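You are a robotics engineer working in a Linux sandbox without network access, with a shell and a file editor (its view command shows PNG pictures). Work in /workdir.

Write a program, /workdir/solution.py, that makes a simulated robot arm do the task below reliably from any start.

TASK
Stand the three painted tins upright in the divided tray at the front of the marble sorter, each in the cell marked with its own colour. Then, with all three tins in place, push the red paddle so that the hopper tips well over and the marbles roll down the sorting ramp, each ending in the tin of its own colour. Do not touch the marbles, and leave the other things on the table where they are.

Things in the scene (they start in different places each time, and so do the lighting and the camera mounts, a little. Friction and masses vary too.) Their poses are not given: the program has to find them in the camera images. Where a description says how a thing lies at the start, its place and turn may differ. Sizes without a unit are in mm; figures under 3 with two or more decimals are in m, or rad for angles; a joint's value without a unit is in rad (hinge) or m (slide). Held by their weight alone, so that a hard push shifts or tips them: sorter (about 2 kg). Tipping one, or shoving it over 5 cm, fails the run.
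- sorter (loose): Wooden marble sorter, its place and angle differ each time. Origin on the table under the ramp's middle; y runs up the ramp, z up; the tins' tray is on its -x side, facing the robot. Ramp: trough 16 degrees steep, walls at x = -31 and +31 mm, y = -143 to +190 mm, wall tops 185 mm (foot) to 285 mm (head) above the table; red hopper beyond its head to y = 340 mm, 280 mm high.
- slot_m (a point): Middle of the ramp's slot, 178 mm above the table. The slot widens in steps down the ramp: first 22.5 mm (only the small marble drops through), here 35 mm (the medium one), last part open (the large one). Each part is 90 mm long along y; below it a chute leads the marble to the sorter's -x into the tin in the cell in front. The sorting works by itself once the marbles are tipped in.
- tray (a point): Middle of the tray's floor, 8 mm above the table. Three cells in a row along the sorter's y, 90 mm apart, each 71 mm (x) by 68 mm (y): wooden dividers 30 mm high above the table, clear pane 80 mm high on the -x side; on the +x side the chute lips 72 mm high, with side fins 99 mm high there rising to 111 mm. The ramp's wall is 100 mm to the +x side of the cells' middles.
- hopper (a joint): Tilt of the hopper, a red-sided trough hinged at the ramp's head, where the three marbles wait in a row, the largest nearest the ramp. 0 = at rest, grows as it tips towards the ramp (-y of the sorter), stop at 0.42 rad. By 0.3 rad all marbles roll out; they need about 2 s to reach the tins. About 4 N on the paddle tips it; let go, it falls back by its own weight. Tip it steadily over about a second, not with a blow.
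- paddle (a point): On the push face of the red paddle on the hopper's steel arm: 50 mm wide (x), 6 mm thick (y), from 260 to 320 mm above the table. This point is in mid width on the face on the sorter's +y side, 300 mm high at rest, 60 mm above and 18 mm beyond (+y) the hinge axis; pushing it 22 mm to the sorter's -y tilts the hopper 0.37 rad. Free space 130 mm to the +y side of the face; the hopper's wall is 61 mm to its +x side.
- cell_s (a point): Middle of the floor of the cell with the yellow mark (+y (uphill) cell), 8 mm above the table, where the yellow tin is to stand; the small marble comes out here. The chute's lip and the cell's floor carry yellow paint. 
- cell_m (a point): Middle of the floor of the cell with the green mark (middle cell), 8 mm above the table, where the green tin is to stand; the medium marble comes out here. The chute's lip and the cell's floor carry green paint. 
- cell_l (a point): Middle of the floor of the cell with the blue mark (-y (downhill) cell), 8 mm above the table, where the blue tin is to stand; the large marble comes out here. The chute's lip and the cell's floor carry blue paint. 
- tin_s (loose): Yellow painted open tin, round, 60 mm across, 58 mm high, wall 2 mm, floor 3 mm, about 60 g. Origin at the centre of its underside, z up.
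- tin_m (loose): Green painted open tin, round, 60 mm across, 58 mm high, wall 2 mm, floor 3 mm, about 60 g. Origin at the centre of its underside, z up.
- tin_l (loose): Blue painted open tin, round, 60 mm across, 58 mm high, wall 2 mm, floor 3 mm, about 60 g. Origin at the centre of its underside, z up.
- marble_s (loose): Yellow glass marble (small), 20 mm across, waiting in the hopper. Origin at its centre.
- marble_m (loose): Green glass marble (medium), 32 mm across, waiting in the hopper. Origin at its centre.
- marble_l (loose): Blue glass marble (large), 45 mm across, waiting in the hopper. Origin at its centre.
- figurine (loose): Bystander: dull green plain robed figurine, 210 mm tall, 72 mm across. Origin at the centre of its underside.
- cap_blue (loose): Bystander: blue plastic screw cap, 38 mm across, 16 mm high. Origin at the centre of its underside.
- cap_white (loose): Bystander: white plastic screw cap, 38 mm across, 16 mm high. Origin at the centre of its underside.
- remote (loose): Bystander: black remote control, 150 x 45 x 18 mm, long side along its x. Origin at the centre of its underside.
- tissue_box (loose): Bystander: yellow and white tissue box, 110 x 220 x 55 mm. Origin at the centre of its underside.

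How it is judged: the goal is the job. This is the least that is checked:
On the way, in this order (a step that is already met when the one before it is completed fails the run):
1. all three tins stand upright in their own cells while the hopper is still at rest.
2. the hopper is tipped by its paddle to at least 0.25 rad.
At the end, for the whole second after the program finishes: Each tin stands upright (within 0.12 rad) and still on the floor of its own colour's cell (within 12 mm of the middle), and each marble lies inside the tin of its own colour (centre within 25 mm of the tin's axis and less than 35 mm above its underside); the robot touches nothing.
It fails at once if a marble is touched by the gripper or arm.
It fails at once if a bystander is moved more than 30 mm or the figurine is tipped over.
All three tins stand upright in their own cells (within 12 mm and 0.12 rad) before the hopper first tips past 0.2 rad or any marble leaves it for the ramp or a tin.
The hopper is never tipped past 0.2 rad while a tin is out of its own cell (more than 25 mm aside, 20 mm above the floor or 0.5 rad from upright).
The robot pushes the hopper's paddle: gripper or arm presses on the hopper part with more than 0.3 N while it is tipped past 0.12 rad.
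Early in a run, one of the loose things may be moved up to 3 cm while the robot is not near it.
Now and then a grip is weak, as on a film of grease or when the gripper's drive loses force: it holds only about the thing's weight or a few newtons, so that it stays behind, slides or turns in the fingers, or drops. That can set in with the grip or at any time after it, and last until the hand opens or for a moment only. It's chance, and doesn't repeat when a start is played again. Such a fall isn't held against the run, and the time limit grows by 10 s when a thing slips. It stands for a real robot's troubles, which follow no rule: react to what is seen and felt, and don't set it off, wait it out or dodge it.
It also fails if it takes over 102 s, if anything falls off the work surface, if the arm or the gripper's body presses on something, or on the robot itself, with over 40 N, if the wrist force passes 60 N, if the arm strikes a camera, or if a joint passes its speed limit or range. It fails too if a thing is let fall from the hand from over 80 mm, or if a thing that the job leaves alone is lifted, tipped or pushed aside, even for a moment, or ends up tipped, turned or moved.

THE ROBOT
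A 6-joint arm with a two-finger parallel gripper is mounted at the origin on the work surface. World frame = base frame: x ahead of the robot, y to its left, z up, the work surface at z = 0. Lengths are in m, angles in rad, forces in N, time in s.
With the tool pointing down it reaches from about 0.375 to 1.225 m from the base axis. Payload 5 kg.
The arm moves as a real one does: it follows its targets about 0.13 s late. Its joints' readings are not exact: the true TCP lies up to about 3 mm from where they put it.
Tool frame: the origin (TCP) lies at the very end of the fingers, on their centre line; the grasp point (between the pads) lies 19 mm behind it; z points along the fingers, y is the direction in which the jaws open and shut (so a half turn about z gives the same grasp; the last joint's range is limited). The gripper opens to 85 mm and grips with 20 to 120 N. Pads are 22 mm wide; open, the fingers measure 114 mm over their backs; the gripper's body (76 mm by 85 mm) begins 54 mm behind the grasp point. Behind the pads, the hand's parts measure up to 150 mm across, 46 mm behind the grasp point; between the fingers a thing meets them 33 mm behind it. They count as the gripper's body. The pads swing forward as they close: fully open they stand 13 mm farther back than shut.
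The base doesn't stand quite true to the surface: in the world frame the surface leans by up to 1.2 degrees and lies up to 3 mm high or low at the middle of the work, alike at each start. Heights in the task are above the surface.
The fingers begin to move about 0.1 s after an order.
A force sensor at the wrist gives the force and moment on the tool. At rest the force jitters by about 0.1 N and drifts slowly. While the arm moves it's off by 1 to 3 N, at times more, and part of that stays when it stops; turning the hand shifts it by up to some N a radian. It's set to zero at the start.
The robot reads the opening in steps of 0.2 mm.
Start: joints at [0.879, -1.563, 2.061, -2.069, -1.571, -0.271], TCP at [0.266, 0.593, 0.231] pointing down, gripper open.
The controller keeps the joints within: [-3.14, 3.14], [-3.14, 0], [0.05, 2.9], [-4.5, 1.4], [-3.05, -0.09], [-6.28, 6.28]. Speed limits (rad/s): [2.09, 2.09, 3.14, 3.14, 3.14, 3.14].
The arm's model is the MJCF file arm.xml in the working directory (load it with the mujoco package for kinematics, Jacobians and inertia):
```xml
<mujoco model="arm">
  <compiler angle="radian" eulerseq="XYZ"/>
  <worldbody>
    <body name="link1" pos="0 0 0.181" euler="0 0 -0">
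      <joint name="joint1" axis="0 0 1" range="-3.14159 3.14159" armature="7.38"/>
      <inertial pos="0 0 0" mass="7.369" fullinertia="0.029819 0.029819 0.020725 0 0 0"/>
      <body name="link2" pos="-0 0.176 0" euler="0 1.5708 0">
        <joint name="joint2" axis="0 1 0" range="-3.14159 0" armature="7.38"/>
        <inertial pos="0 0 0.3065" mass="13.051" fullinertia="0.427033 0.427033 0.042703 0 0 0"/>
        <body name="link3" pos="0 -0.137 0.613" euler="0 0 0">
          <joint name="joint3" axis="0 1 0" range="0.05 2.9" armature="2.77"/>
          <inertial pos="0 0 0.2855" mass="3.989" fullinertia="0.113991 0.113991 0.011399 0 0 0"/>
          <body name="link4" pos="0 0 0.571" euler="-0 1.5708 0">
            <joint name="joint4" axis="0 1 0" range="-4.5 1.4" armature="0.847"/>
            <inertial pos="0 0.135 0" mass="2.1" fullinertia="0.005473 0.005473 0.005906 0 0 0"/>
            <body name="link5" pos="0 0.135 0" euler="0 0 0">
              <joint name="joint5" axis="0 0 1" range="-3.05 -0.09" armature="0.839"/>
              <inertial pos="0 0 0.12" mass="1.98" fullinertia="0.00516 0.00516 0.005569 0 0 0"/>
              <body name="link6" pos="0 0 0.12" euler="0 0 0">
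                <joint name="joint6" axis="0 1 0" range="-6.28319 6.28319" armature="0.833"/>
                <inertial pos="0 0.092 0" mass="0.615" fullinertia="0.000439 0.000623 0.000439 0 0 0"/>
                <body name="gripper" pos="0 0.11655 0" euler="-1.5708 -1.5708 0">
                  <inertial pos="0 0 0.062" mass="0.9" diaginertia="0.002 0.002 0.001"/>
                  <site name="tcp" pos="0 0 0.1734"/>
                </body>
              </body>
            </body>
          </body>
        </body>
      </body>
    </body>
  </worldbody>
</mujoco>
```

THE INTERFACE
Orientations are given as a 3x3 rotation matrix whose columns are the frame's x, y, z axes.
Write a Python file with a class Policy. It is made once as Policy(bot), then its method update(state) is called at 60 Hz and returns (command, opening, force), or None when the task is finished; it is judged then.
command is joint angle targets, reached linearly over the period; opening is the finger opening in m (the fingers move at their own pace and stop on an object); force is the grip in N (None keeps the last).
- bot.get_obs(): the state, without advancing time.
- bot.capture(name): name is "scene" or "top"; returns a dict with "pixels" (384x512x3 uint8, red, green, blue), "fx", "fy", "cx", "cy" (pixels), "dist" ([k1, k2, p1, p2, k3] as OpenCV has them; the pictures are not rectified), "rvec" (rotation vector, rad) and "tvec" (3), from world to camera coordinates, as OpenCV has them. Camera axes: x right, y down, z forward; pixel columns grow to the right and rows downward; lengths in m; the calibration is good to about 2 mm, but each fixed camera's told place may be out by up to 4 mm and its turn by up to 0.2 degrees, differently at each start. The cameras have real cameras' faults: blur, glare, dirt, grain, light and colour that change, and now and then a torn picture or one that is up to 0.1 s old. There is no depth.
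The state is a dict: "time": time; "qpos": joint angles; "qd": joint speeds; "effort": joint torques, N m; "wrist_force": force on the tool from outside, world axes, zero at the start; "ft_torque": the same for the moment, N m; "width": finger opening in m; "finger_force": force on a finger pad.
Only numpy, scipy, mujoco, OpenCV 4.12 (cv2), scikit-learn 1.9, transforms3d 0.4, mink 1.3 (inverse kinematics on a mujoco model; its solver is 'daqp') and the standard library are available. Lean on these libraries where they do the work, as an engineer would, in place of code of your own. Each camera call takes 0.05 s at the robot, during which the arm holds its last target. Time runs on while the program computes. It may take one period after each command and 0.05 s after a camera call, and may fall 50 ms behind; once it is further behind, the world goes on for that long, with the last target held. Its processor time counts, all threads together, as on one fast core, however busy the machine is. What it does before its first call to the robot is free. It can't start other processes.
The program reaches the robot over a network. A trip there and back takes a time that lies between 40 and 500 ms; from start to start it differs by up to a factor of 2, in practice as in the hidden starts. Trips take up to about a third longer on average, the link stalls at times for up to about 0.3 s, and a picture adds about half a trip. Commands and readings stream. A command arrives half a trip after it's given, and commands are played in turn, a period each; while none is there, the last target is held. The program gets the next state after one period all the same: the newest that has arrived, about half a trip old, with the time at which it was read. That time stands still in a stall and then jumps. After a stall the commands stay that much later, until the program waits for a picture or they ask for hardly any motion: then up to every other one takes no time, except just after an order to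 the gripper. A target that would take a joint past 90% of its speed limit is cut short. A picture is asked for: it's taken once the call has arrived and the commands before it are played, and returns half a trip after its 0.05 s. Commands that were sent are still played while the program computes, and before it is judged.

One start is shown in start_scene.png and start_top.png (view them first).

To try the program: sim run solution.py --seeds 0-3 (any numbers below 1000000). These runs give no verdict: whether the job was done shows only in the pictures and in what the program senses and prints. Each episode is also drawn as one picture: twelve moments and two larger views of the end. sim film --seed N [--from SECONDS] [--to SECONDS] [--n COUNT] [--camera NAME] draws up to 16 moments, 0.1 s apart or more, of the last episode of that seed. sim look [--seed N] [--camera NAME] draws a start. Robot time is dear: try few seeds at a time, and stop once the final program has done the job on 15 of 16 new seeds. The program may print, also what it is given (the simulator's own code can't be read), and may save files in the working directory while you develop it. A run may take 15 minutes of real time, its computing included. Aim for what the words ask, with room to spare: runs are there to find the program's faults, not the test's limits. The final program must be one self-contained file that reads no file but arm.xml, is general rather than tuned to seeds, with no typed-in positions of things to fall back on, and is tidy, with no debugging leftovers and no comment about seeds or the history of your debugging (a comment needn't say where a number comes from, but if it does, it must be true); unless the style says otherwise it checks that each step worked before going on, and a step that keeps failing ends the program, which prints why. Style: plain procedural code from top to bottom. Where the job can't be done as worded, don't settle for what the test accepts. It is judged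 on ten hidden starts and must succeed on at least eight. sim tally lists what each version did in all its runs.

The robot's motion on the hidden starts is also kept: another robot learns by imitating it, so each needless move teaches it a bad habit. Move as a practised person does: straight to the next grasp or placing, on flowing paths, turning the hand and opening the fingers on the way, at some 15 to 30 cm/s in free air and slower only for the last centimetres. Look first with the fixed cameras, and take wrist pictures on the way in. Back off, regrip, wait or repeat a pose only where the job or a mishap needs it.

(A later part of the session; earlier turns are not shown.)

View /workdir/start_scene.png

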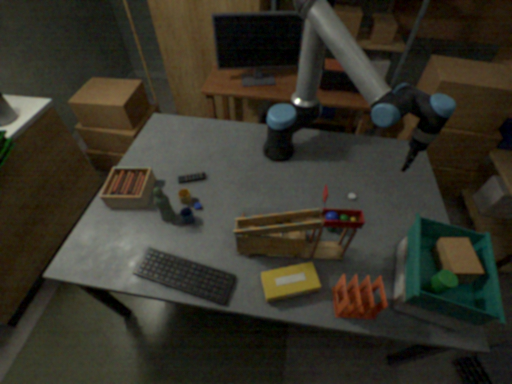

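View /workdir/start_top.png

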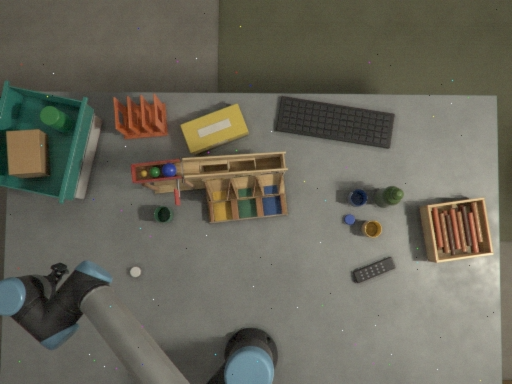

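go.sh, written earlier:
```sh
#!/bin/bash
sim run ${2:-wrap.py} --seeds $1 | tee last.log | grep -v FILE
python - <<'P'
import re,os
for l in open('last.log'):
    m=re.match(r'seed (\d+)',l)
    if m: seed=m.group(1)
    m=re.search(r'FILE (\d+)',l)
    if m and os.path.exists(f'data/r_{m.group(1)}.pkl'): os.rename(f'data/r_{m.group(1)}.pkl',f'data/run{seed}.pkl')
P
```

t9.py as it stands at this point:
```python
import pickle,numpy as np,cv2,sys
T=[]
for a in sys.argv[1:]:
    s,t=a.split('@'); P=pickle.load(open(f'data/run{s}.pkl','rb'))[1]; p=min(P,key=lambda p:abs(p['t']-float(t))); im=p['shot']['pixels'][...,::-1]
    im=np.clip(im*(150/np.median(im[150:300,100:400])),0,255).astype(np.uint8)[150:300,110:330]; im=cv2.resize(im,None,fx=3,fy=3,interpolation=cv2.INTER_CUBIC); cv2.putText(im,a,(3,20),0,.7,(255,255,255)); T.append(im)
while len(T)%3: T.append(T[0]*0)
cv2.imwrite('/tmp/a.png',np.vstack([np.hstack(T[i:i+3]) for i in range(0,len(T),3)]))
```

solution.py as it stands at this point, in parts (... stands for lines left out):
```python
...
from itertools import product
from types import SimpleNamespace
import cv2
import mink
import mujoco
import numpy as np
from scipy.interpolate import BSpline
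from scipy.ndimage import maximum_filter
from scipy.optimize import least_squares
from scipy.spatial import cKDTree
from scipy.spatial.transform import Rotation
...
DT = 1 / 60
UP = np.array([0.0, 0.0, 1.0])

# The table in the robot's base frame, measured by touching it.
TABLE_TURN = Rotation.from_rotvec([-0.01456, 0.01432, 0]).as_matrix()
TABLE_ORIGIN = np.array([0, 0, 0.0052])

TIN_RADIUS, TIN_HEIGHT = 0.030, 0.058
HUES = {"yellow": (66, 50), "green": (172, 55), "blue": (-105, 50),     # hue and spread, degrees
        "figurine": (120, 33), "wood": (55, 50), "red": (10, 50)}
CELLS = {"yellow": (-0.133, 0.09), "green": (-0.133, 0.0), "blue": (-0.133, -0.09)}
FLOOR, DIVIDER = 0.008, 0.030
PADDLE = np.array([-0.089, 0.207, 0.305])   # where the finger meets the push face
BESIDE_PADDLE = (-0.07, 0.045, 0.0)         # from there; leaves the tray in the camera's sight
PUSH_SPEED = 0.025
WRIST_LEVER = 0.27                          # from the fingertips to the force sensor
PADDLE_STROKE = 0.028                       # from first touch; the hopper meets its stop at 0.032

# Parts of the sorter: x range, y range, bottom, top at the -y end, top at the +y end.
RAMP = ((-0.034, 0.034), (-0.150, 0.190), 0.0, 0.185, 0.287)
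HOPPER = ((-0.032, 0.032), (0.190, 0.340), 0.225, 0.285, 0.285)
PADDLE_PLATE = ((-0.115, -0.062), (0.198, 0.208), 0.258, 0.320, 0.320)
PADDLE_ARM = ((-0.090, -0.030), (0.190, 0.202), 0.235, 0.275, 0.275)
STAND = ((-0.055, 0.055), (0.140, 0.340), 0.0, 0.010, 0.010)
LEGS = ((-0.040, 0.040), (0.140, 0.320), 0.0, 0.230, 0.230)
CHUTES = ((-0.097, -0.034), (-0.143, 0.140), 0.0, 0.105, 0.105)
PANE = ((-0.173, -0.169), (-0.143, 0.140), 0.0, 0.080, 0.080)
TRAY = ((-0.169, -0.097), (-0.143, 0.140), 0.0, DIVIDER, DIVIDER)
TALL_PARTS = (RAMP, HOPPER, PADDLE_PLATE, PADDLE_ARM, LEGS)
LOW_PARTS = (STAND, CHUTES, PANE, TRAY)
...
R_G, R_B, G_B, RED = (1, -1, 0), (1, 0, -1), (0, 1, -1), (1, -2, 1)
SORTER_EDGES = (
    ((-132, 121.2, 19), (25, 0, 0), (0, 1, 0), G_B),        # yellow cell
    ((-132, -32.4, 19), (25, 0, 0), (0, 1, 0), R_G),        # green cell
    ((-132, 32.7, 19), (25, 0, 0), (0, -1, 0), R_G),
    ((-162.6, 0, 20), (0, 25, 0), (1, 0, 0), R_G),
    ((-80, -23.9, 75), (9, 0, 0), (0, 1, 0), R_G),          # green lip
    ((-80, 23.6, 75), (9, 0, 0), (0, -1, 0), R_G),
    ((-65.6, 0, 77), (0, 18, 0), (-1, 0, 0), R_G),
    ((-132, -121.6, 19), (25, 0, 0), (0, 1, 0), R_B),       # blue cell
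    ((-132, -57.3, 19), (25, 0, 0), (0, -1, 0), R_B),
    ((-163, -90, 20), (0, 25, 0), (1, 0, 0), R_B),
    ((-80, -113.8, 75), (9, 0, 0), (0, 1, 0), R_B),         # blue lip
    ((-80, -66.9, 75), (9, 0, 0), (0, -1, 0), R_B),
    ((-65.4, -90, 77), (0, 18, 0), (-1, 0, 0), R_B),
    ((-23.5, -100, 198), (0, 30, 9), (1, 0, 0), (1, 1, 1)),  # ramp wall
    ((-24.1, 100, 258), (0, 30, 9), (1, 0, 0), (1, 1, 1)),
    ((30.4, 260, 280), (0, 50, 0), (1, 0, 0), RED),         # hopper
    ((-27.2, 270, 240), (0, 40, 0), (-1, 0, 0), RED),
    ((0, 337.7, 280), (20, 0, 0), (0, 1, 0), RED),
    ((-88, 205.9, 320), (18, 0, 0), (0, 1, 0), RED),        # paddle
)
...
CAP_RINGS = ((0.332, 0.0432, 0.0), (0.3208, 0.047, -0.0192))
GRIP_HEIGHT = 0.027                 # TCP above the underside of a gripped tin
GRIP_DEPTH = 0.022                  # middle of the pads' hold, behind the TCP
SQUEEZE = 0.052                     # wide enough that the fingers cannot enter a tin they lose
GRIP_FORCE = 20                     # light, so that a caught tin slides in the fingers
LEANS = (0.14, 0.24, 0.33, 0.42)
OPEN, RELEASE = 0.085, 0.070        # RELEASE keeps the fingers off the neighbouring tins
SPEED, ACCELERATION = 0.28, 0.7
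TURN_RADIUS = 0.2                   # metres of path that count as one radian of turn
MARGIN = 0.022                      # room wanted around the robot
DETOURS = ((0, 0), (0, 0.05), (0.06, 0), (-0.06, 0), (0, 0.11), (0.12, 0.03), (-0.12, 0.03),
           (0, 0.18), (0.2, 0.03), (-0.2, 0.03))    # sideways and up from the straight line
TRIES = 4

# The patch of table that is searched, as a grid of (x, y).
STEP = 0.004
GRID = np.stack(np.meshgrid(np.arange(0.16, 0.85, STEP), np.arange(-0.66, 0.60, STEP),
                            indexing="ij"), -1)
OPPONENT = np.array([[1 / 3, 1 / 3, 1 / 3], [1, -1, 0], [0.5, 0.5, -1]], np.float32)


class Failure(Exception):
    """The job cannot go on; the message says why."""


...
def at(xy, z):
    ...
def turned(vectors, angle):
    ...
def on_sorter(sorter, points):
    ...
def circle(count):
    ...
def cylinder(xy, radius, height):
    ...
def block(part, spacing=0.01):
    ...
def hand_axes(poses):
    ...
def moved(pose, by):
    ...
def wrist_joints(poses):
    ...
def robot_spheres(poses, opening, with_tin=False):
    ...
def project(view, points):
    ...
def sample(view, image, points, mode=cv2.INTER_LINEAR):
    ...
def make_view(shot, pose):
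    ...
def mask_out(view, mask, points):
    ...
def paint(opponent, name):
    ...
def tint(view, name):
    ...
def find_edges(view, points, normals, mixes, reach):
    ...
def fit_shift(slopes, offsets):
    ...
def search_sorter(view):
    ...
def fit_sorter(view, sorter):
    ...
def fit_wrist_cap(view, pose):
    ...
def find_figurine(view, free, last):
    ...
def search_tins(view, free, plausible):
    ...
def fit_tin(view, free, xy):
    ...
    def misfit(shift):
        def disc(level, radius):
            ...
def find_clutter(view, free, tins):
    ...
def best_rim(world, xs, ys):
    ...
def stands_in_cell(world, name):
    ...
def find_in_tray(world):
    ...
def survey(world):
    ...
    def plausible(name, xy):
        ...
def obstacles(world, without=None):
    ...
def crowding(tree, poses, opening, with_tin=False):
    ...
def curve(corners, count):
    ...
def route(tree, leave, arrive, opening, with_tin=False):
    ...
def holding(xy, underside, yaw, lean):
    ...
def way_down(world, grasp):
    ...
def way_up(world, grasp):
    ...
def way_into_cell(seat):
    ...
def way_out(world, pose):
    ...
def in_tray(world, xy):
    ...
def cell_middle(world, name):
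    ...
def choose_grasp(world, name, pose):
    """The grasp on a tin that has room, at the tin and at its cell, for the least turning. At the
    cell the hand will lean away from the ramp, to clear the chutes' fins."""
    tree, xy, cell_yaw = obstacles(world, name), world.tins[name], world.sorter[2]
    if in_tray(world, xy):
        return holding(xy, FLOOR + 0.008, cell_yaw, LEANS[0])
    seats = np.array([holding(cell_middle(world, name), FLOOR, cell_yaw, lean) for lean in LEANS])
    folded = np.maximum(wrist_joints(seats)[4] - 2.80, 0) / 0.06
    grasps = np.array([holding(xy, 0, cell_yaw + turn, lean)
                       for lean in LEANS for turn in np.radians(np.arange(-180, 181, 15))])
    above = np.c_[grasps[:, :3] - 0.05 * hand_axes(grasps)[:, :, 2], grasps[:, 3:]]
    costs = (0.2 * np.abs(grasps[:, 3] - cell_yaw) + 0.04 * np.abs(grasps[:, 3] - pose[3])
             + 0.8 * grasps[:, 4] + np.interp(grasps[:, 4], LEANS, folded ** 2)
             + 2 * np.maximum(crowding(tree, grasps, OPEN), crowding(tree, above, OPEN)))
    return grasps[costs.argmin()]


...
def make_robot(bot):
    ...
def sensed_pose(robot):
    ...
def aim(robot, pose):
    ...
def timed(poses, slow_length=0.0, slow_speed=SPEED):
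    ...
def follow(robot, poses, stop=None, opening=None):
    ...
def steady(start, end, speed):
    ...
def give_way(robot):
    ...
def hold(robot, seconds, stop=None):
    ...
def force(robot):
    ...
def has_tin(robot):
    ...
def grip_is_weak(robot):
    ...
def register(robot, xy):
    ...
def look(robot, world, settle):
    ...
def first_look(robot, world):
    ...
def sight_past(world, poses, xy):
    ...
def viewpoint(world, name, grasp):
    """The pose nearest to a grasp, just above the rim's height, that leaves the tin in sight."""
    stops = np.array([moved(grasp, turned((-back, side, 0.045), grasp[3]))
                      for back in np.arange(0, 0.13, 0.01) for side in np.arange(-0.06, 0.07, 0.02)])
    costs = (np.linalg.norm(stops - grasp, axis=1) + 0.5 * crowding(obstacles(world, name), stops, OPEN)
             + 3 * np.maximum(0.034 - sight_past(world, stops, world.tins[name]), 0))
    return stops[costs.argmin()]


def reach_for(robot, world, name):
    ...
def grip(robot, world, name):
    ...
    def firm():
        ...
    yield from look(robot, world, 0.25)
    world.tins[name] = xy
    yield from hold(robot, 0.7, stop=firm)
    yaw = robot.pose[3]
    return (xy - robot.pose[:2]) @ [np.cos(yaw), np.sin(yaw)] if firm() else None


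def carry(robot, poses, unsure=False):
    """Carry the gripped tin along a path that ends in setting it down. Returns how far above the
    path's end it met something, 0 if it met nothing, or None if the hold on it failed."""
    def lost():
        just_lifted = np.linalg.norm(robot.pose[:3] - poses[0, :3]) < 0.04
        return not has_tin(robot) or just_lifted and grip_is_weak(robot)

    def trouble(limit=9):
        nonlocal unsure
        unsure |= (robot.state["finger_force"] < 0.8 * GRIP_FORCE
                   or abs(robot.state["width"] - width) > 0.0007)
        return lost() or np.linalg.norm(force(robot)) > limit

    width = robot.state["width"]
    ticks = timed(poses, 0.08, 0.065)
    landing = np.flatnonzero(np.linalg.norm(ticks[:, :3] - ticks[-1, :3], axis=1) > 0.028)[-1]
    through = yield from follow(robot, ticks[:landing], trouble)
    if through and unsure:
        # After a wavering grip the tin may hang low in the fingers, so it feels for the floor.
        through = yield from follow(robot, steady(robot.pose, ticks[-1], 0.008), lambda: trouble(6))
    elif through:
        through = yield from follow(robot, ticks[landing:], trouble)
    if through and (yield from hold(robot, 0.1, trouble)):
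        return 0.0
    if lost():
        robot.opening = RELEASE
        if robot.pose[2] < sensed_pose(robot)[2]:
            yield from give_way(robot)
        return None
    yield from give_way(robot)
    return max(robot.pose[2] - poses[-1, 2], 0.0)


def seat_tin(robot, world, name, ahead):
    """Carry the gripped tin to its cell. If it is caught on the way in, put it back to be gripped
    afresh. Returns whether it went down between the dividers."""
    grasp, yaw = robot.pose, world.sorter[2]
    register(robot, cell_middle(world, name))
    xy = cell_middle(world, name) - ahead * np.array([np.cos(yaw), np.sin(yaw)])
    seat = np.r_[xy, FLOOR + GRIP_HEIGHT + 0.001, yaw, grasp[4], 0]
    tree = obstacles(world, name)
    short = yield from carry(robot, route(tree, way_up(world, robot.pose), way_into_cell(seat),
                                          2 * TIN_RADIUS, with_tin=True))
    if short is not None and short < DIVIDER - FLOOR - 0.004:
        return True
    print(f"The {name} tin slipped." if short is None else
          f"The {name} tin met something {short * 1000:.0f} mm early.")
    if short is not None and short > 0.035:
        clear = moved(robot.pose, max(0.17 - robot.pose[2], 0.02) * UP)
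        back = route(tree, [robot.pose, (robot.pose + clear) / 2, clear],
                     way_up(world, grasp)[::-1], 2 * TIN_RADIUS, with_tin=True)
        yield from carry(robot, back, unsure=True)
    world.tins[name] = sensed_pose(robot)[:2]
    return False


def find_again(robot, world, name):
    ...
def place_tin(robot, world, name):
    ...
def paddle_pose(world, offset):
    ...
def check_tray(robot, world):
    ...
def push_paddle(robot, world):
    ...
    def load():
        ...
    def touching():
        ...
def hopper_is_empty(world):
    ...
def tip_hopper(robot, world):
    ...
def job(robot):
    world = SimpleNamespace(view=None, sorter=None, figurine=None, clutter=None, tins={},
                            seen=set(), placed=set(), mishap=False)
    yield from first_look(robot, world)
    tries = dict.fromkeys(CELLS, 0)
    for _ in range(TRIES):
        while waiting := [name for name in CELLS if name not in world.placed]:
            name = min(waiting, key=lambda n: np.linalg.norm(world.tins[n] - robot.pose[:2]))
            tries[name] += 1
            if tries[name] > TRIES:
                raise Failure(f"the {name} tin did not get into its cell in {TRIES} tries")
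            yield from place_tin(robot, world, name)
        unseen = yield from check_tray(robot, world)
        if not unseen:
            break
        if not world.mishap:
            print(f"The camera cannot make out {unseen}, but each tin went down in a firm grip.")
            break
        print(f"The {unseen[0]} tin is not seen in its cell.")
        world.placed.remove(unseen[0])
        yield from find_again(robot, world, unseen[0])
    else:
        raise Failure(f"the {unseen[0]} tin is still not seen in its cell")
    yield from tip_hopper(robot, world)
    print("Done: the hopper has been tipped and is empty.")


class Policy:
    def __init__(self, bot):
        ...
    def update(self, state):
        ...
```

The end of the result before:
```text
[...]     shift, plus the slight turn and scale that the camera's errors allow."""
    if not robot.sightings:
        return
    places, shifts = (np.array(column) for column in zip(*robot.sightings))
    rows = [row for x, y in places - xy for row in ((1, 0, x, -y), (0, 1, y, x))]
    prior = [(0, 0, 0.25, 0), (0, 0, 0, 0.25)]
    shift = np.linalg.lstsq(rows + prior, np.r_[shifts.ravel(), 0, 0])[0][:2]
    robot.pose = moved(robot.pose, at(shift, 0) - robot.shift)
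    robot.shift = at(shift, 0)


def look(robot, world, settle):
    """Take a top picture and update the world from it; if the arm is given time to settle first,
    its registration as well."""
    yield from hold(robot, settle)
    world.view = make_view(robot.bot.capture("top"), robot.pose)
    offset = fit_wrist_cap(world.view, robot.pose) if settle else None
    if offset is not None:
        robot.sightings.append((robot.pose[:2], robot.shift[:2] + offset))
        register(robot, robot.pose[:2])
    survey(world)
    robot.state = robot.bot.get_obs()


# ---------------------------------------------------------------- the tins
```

```bash
cd /workdir; python - <<'E'
s=open('solution.py').read()
s=s.replace('''    stops = np.array([moved(grasp, turned((-back, side, 0.045), grasp[3]))
                      for back in np.arange(0, 0.13, 0.01) for side in np.arange(-0.06, 0.07, 0.02)])
    costs = (np.linalg.norm(stops - grasp, axis=1) + 0.5 * crowding(obstacles(world, name), stops, OPEN)
''','''    offsets = product(np.arange(-0.12, 0.005, 0.01), np.arange(-0.06, 0.07, 0.02), [0.045])
    stops = np.array([moved(grasp, offset) for offset in turned(list(offsets), grasp[3])])
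    costs = (np.linalg.norm(stops - grasp, axis=1)
             + 0.5 * crowding(obstacles(world, name), stops, OPEN)
''')
s=s.replace("return holding(xy, FLOOR + 0.008, cell_yaw","return holding(xy, FLOOR + 0.004, cell_yaw")
s=s.replace('''    short = yield from carry(robot, route(tree, way_up(world, robot.pose), way_into_cell(seat),
                                          2 * TIN_RADIUS, with_tin=True))
''','''    poses = route(tree, way_up(world, robot.pose), way_into_cell(seat), 2 * TIN_RADIUS,
                  with_tin=True)
    short = yield from carry(robot, poses, unsure=in_tray(world, grasp[:2]))
''').replace("def carry(robot, poses, unsure=False):","def carry(robot, poses, unsure):")
s=s.replace('''"""Carry the gripped tin along a path that ends in setting it down. Returns how far above the
    path's end it met something, 0 if it met nothing, or None if the hold on it failed."""''','''"""Carry the gripped tin along a path that ends in setting it down. If it is unsure how low the
    tin hangs, or the grip wavers on the way, the tin feels for the floor slowly. Returns how far
    above the path's end it met something, 0 if it met nothing, or None if the hold failed."""''')
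s=s.replace("        # After a wavering grip the tin may hang low in the fingers, so it feels for the floor.\n","")
s=s.replace('''            name = min(waiting, key=lambda n: np.linalg.norm(world.tins[n] - robot.pose[:2]))
''','''            name = min(waiting, key=lambda n: (not in_tray(world, world.tins[n]),
                                               np.linalg.norm(world.tins[n] - robot.pose[:2])))
''')
s=s.replace('''PADDLE = np.array([-0.089, 0.207, 0.305])   # where the finger meets the push face
BESIDE_PADDLE = (-0.07, 0.045, 0.0)         # from there; leaves the tray in the camera's sight
PUSH_SPEED = 0.025
WRIST_LEVER = 0.27                          # from the fingertips to the force sensor
PADDLE_STROKE = 0.028                       # from first touch; the hopper meets its stop at 0.032
''','''PADDLE = np.array([-0.089, 0.207, 0.305])   # where the finger meets the push face
BESIDE_PADDLE = (-0.07, 0.045, 0.0)         # offset from it that leaves the tray in sight
PADDLE_STROKE = 0.028                       # from first touch; the hopper meets its stop at 0.032
PUSH_SPEED = 0.025
WRIST_LEVER = 0.27                          # wrist moment per newton on the fingertips
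''').replace("TIN_RADIUS, TIN_HEIGHT = 0.030, 0.058\nHUES","TIN_RADIUS, TIN_HEIGHT = 0.030, 0.058\nHUES").replace('CELLS = {"yellow"','\n# Places in the sorter\'s own frame.\nCELLS = {"yellow"')
s=s.replace("OPPONENT = np","\n# From red, green and blue to brightness and two colour differences, which are 0 for grey.\nOPPONENT = np")
open('solution.py','w').write(s)
E
awk 'length>100{print FILENAME": "FNR}' solution.py; ./go.sh 5 | cut -c1-150
```

```text
seed 5: ran (30.77 s, 0.11 s of it while the program computed)
  peaks (forces smoothed over 0.04 s; joint_speed as a share of its limit): {'wrist_N': 6.98, 'joint_speed': 0.38}
  printed:
    t=0.2 cap None dS None {'blue': [0.351, -0.255], 'green': [0.406, 0.339], 'yellow': [0.576, -0.357]} in 
    t=2.4 cap [-1.2  0.7] dS [0.  0.  0.1] {'blue': [0.0, 0.0], 'green': [0.0, 0.1], 'yellow': [-0.0, 0.0]} in 
      3.5 reach_for ['green'] -> True w 84.9 ff 0.0 ang [-0.07, 0.14]
    t=4.0 cap [-0.5  1. ] dS [ 0. -0. -0.] {'blue': [-0.0, 0.0], 'yellow': [-0.0, 0.0]} in 
      4.0 grip ['green'] -> -0.0034028776513005004 w 59.3 ff 20.8 ang [-0.07, 0.14]
      7.3 carry [] -> 0.0 w 59.3 ff 21.7 ang [-0.07, 0.14]
    t=7.6 cap [-1.4  1.2] dS [0.1 0.1 0.4] {'blue': [-0.0, -0.0], 'yellow': [0.0, 0.0]} in 
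      10.3 reach_for ['blue'] -> True w 84.9 ff 0.0 ang [-0.07, 0.14]
    t=10.8 cap [-1.7  2.1] dS [ 0.   0.1 -0. ] {'yellow': [0.0, -0.0]} in g
      10.8 grip ['blue'] -> -0.0027575098390557524 w 60.2 ff 20.5 ang [-0.07, 0.14]
      13.8 carry [] -> 0.0 w 60.0 ff 21.8 ang [-0.07, 0.14]
    t=14.2 cap [-1.4  1.8] dS [-0. -0. -0.] {'yellow': [-0.0, 0.0]} in 
      17.0 reach_for ['yellow'] -> True w 84.9 ff 0.0 ang [-0.59, 0.14]
    t=17.5 cap [-2.9  1.9] dS [-0.   0.  -0.3] {} in gb
      17.5 grip ['yellow'] -> -0.002731593351973451 w 60.0 ff 21.5 ang [-0.59, 0.14]
      21.8 carry [] -> 0.0 w 59.9 ff 21.8 ang [-0.07, 0.14]
    t=22.1 cap [-1.8  1. ] dS [-0.1  0.  -0.1] {} in gb
    t=24.2 cap [-1.2  0.3] dS [-0.  0.  0.] {} in ygb
      27.5 push_paddle [] -> True w -0.0 ff 0.7 ang [-0.07, 0.14]
    t=29.4 cap [-0.7  0.5] dS [-0.1  0.  -0.7] {} in ygb
    Done: the hopper has been tipped and is empty.
seed 5 drawn, picture: /workdir/pics/film_56_5.png
1 run
```

```bash
cd /workdir; md5sum solution.py; sim run solution.py --seeds 5000-5007 | tee f1.log | grep -v drawn; cat > ends.py <<'E'
import re,sys,cv2,numpy as np
T=[]
for l in open(sys.argv[1]):
    m=re.match(r'seed (\d+) drawn, picture: (\S+)',l)
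    if m:
        im=cv2.imread(m.group(2))[675+130:675+340,120:520].astype(np.float32); im=np.clip(im*135/np.median(im),0,255).astype(np.uint8)
        im=cv2.resize(im,None,fx=2.4,fy=2.4,interpolation=cv2.INTER_CUBIC); cv2.putText(im,m.group(1),(5,25),0,.9,(255,255,255),2); T.append(im)
cv2.imwrite('/tmp/a.png',np.vstack([np.hstack(T[i:i+2]) for i in range(0,len(T),2)]))
E
python ends.py f1.log
```

View /tmp/a.png

```text
60e285862e2b0e5ed1d8b04683ddb159  solution.py
seed 5000: ran (31.02 s, 0.26 s of it while the program computed)
  peaks (forces smoothed over 0.04 s; joint_speed as a share of its limit): {'wrist_N': 6.04, 'joint_speed': 0.31}
  printed:
    Done: the hopper has been tipped and is empty.
seed 5001: ran (30.97 s, 0.16 s of it while the program computed)
  peaks (forces smoothed over 0.04 s; joint_speed as a share of its limit): {'wrist_N': 5.76, 'joint_speed': 0.35}
  printed:
    Done: the hopper has been tipped and is empty.
seed 5002: ran (35.55 s, 0.08 s of it while the program computed)
  peaks (forces smoothed over 0.04 s; joint_speed as a share of its limit): {'wrist_N': 7.44, 'joint_speed': 0.35}
  printed:
    The yellow tin slipped.
    Done: the hopper has been tipped and is empty.
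seed 5003: ran (31.5 s, 0.08 s of it while the program computed)
  peaks (forces smoothed over 0.04 s; joint_speed as a share of its limit): {'wrist_N': 6.29, 'joint_speed': 0.32}
  printed:
    Done: the hopper has been tipped and is empty.
seed 5004: ran (31.42 s, 0.12 s of it while the program computed)
  peaks (forces smoothed over 0.04 s; joint_speed as a share of its limit): {'wrist_N': 7.26, 'joint_speed': 0.35}
  printed:
    Done: the hopper has been tipped and is empty.
seed 5005: ran (33.08 s, 0.29 s of it while the program computed)
  peaks (forces smoothed over 0.04 s; joint_speed as a share of its limit): {'wrist_N': 5.75, 'joint_speed': 0.52}
  printed:
    Done: the hopper has been tipped and is empty.
seed 5006: ran (30.49 s, 0.09 s of it while the program computed)
  peaks (forces smoothed over 0.04 s; joint_speed as a share of its limit): {'wrist_N': 5.84, 'joint_speed': 0.34}
  printed:
    Done: the hopper has been tipped and is empty.
seed 5007: ran (32.37 s, 0.1 s of it while the program computed)
  peaks (forces smoothed over 0.04 s; joint_speed as a share of its limit): {'wrist_N': 6.68, 'joint_speed': 0.36}
  printed:
    Done: the hopper has been tipped and is empty.
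8 run
```

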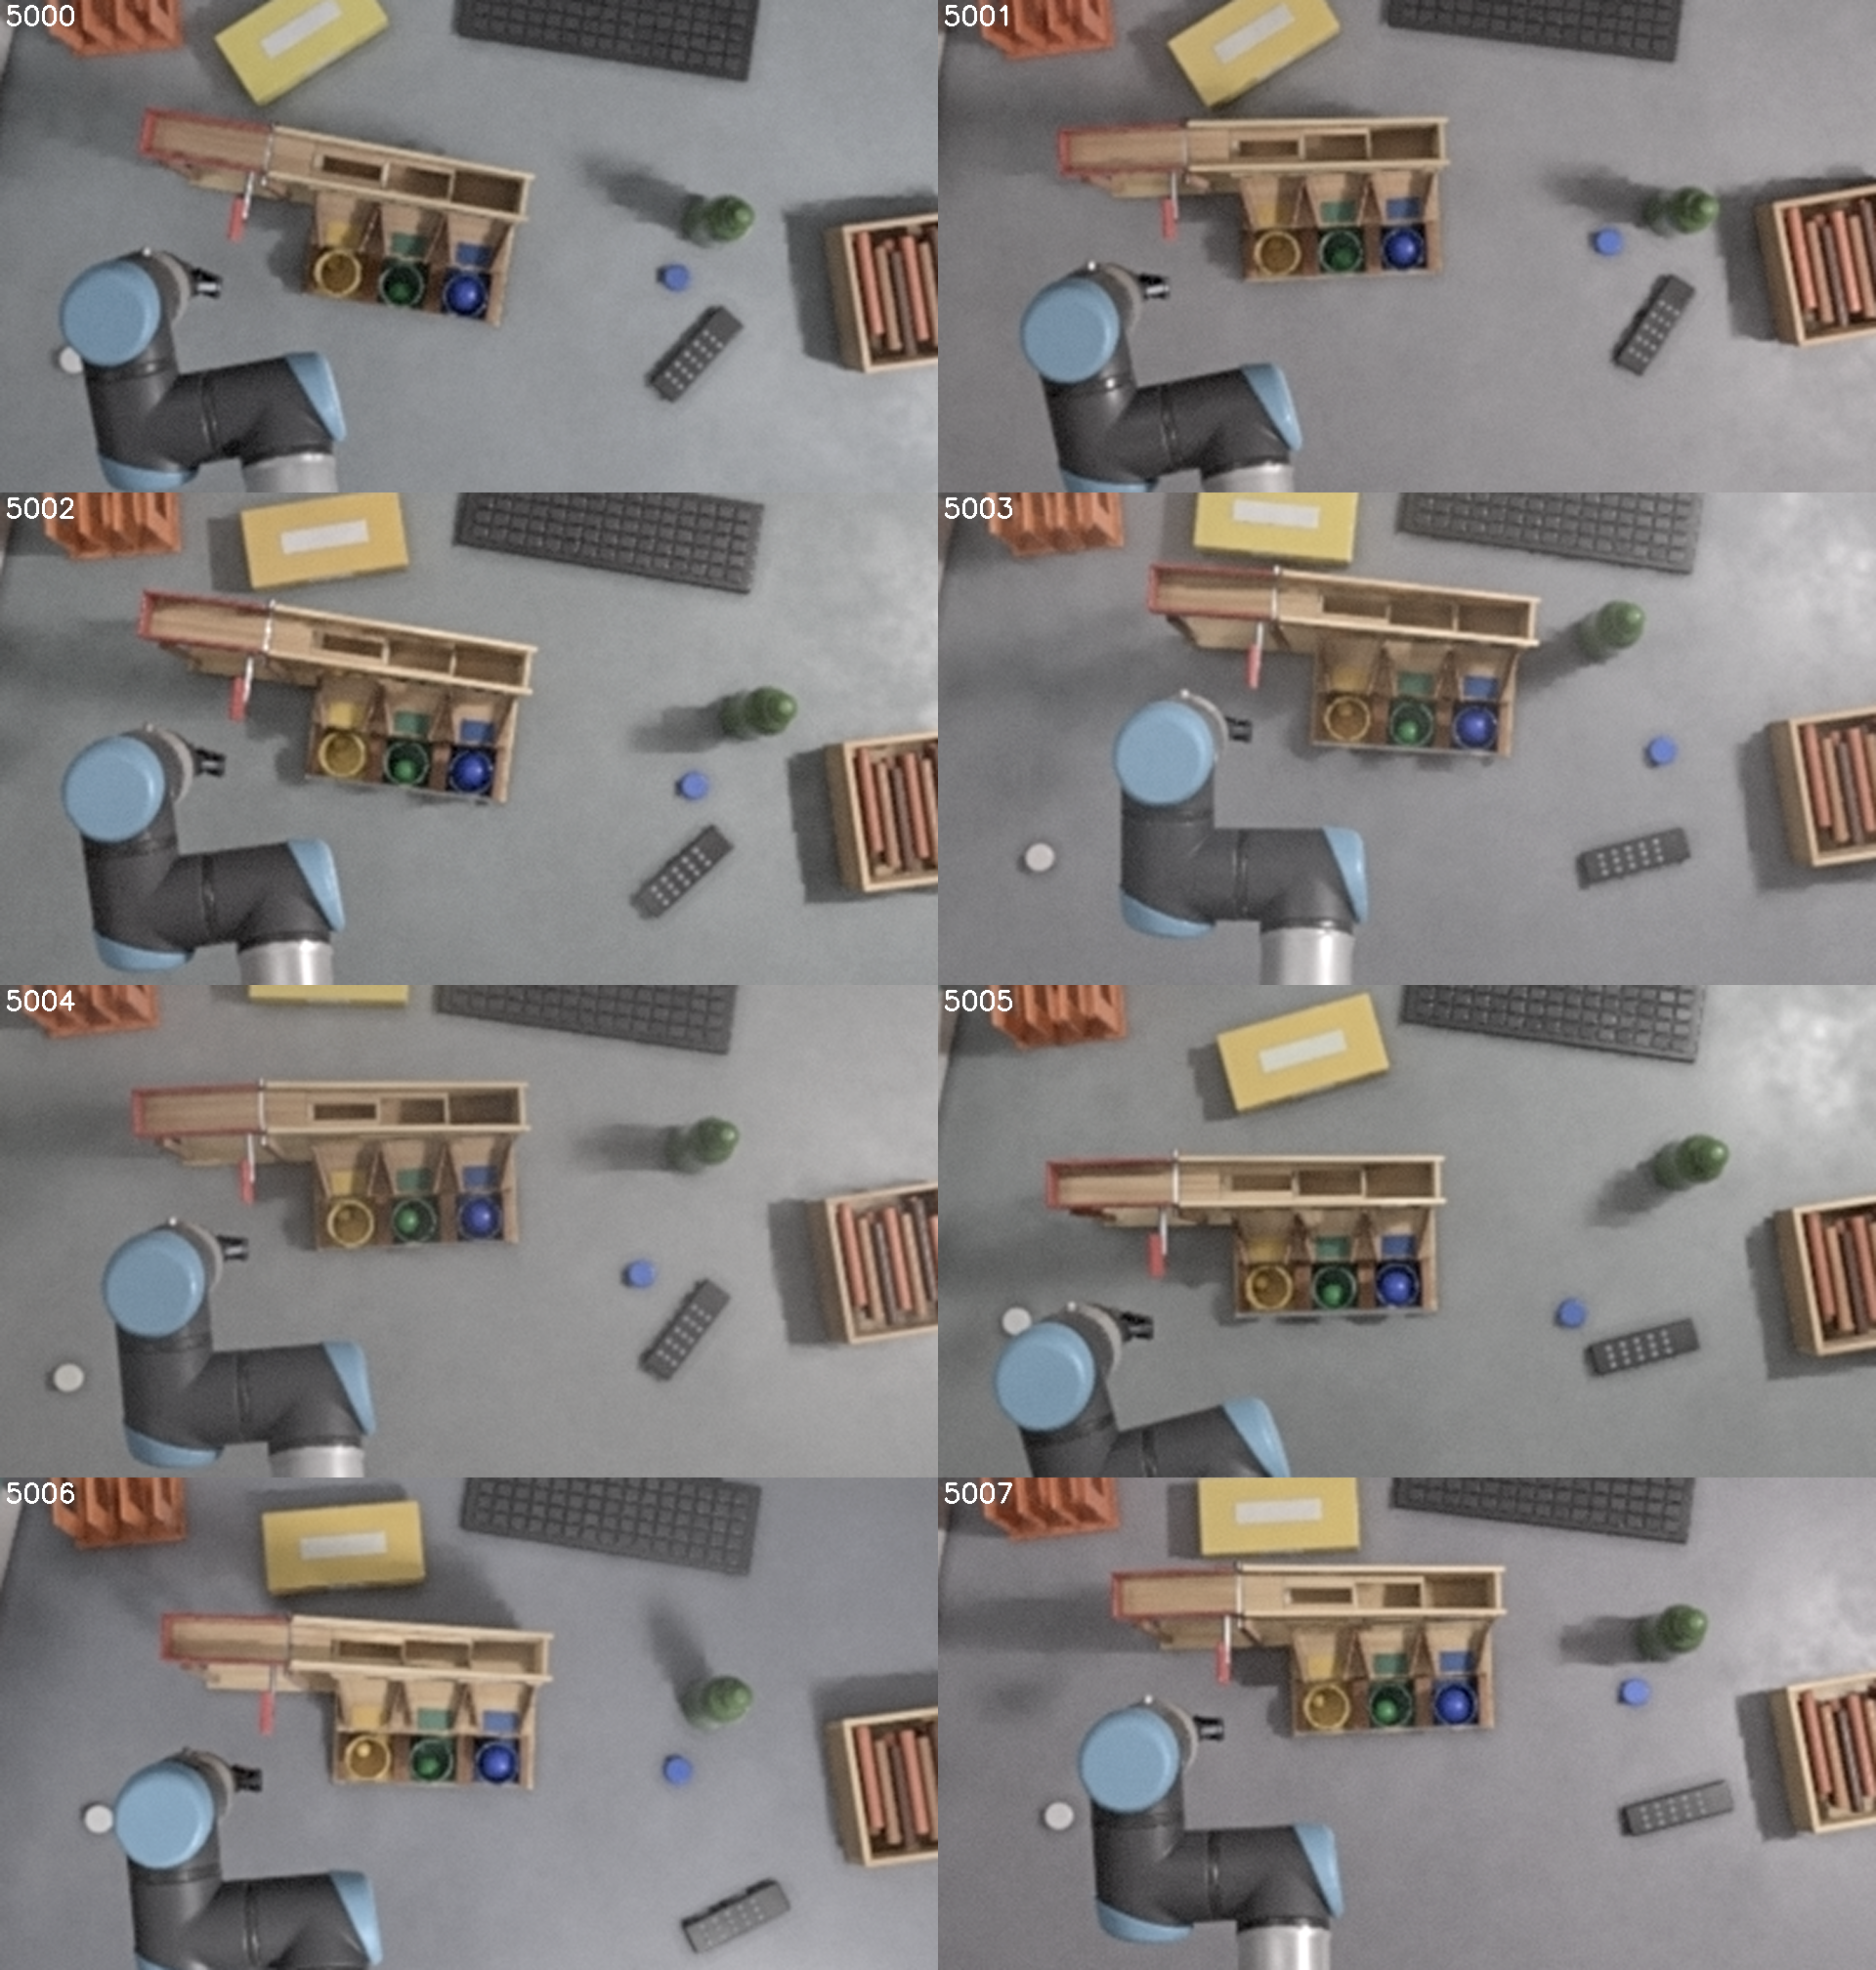

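```bash
cd /workdir && md5sum solution.py && cat ends.py && sim run solution.py --seeds 5008-5015 | tee f2.log | grep -v drawn; python ends.py f2.log
```

```text
60e285862e2b0e5ed1d8b04683ddb159  solution.py
import re,sys,cv2,numpy as np
T=[]
for l in open(sys.argv[1]):
    m=re.match(r'seed (\d+) drawn, picture: (\S+)',l)
    if m:
        im=cv2.imread(m.group(2))[675+130:675+340,120:520].astype(np.float32); im=np.clip(im*135/np.median(im),0,255).astype(np.uint8)
        im=cv2.resize(im,None,fx=2.4,fy=2.4,interpolation=cv2.INTER_CUBIC); cv2.putText(im,m.group(1),(5,25),0,.9,(255,255,255),2); T.append(im)
cv2.imwrite('/tmp/a.png',np.vstack([np.hstack(T[i:i+2]) for i in range(0,len(T),2)]))
seed 5008: ran (31.11 s, 0.1 s of it while the program computed)
  peaks (forces smoothed over 0.04 s; joint_speed as a share of its limit): {'wrist_N': 6.48, 'joint_speed': 0.41}
  printed:
    Done: the hopper has been tipped and is empty.
seed 5009: ran (34.28 s, 0.09 s of it while the program computed)
  peaks (forces smoothed over 0.04 s; joint_speed as a share of its limit): {'wrist_N': 6.24, 'joint_speed': 0.36}
  printed:
    The green tin slipped.
    Done: the hopper has been tipped and is empty.
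seed 5010: ran (31.8 s, 0.09 s of it while the program computed)
  peaks (forces smoothed over 0.04 s; joint_speed as a share of its limit): {'wrist_N': 6.54, 'joint_speed': 0.35}
  printed:
    Done: the hopper has been tipped and is empty.
seed 5011: ran (31.71 s, 0.16 s of it while the program computed)
  peaks (forces smoothed over 0.04 s; joint_speed as a share of its limit): {'wrist_N': 6.55, 'joint_speed': 0.39}
  printed:
    Done: the hopper has been tipped and is empty.
seed 5012: stopped at 22.09 s: the force at the wrist passed 60 N (22.09 s, 0.07 s of it while the program computed)
  peaks (forces smoothed over 0.04 s; joint_speed as a share of its limit): {'wrist_N': 61.11, 'joint_speed': 0.4}
seed 5013: ran (38.03 s, 0.16 s of it while the program computed)
  peaks (forces smoothed over 0.04 s; joint_speed as a share of its limit): {'wrist_N': 5.78, 'joint_speed': 0.36}
  printed:
    The yellow tin slipped.
    The yellow tin slipped.
    Done: the hopper has been tipped and is empty.
seed 5014: ran (33.87 s, 0.14 s of it while the program computed)
  peaks (forces smoothed over 0.04 s; joint_speed as a share of its limit): {'wrist_N': 7.39, 'joint_speed': 0.34}
  printed:
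    Done: the hopper has been tipped and is empty.
seed 5015: ran (34.21 s, 0.13 s of it while the program computed)
  peaks (forces smoothed over 0.04 s; joint_speed as a share of its limit): {'wrist_N': 6.17, 'joint_speed': 0.32}
  printed:
    The green tin slipped.
    Done: the hopper has been tipped and is empty.
8 run
```

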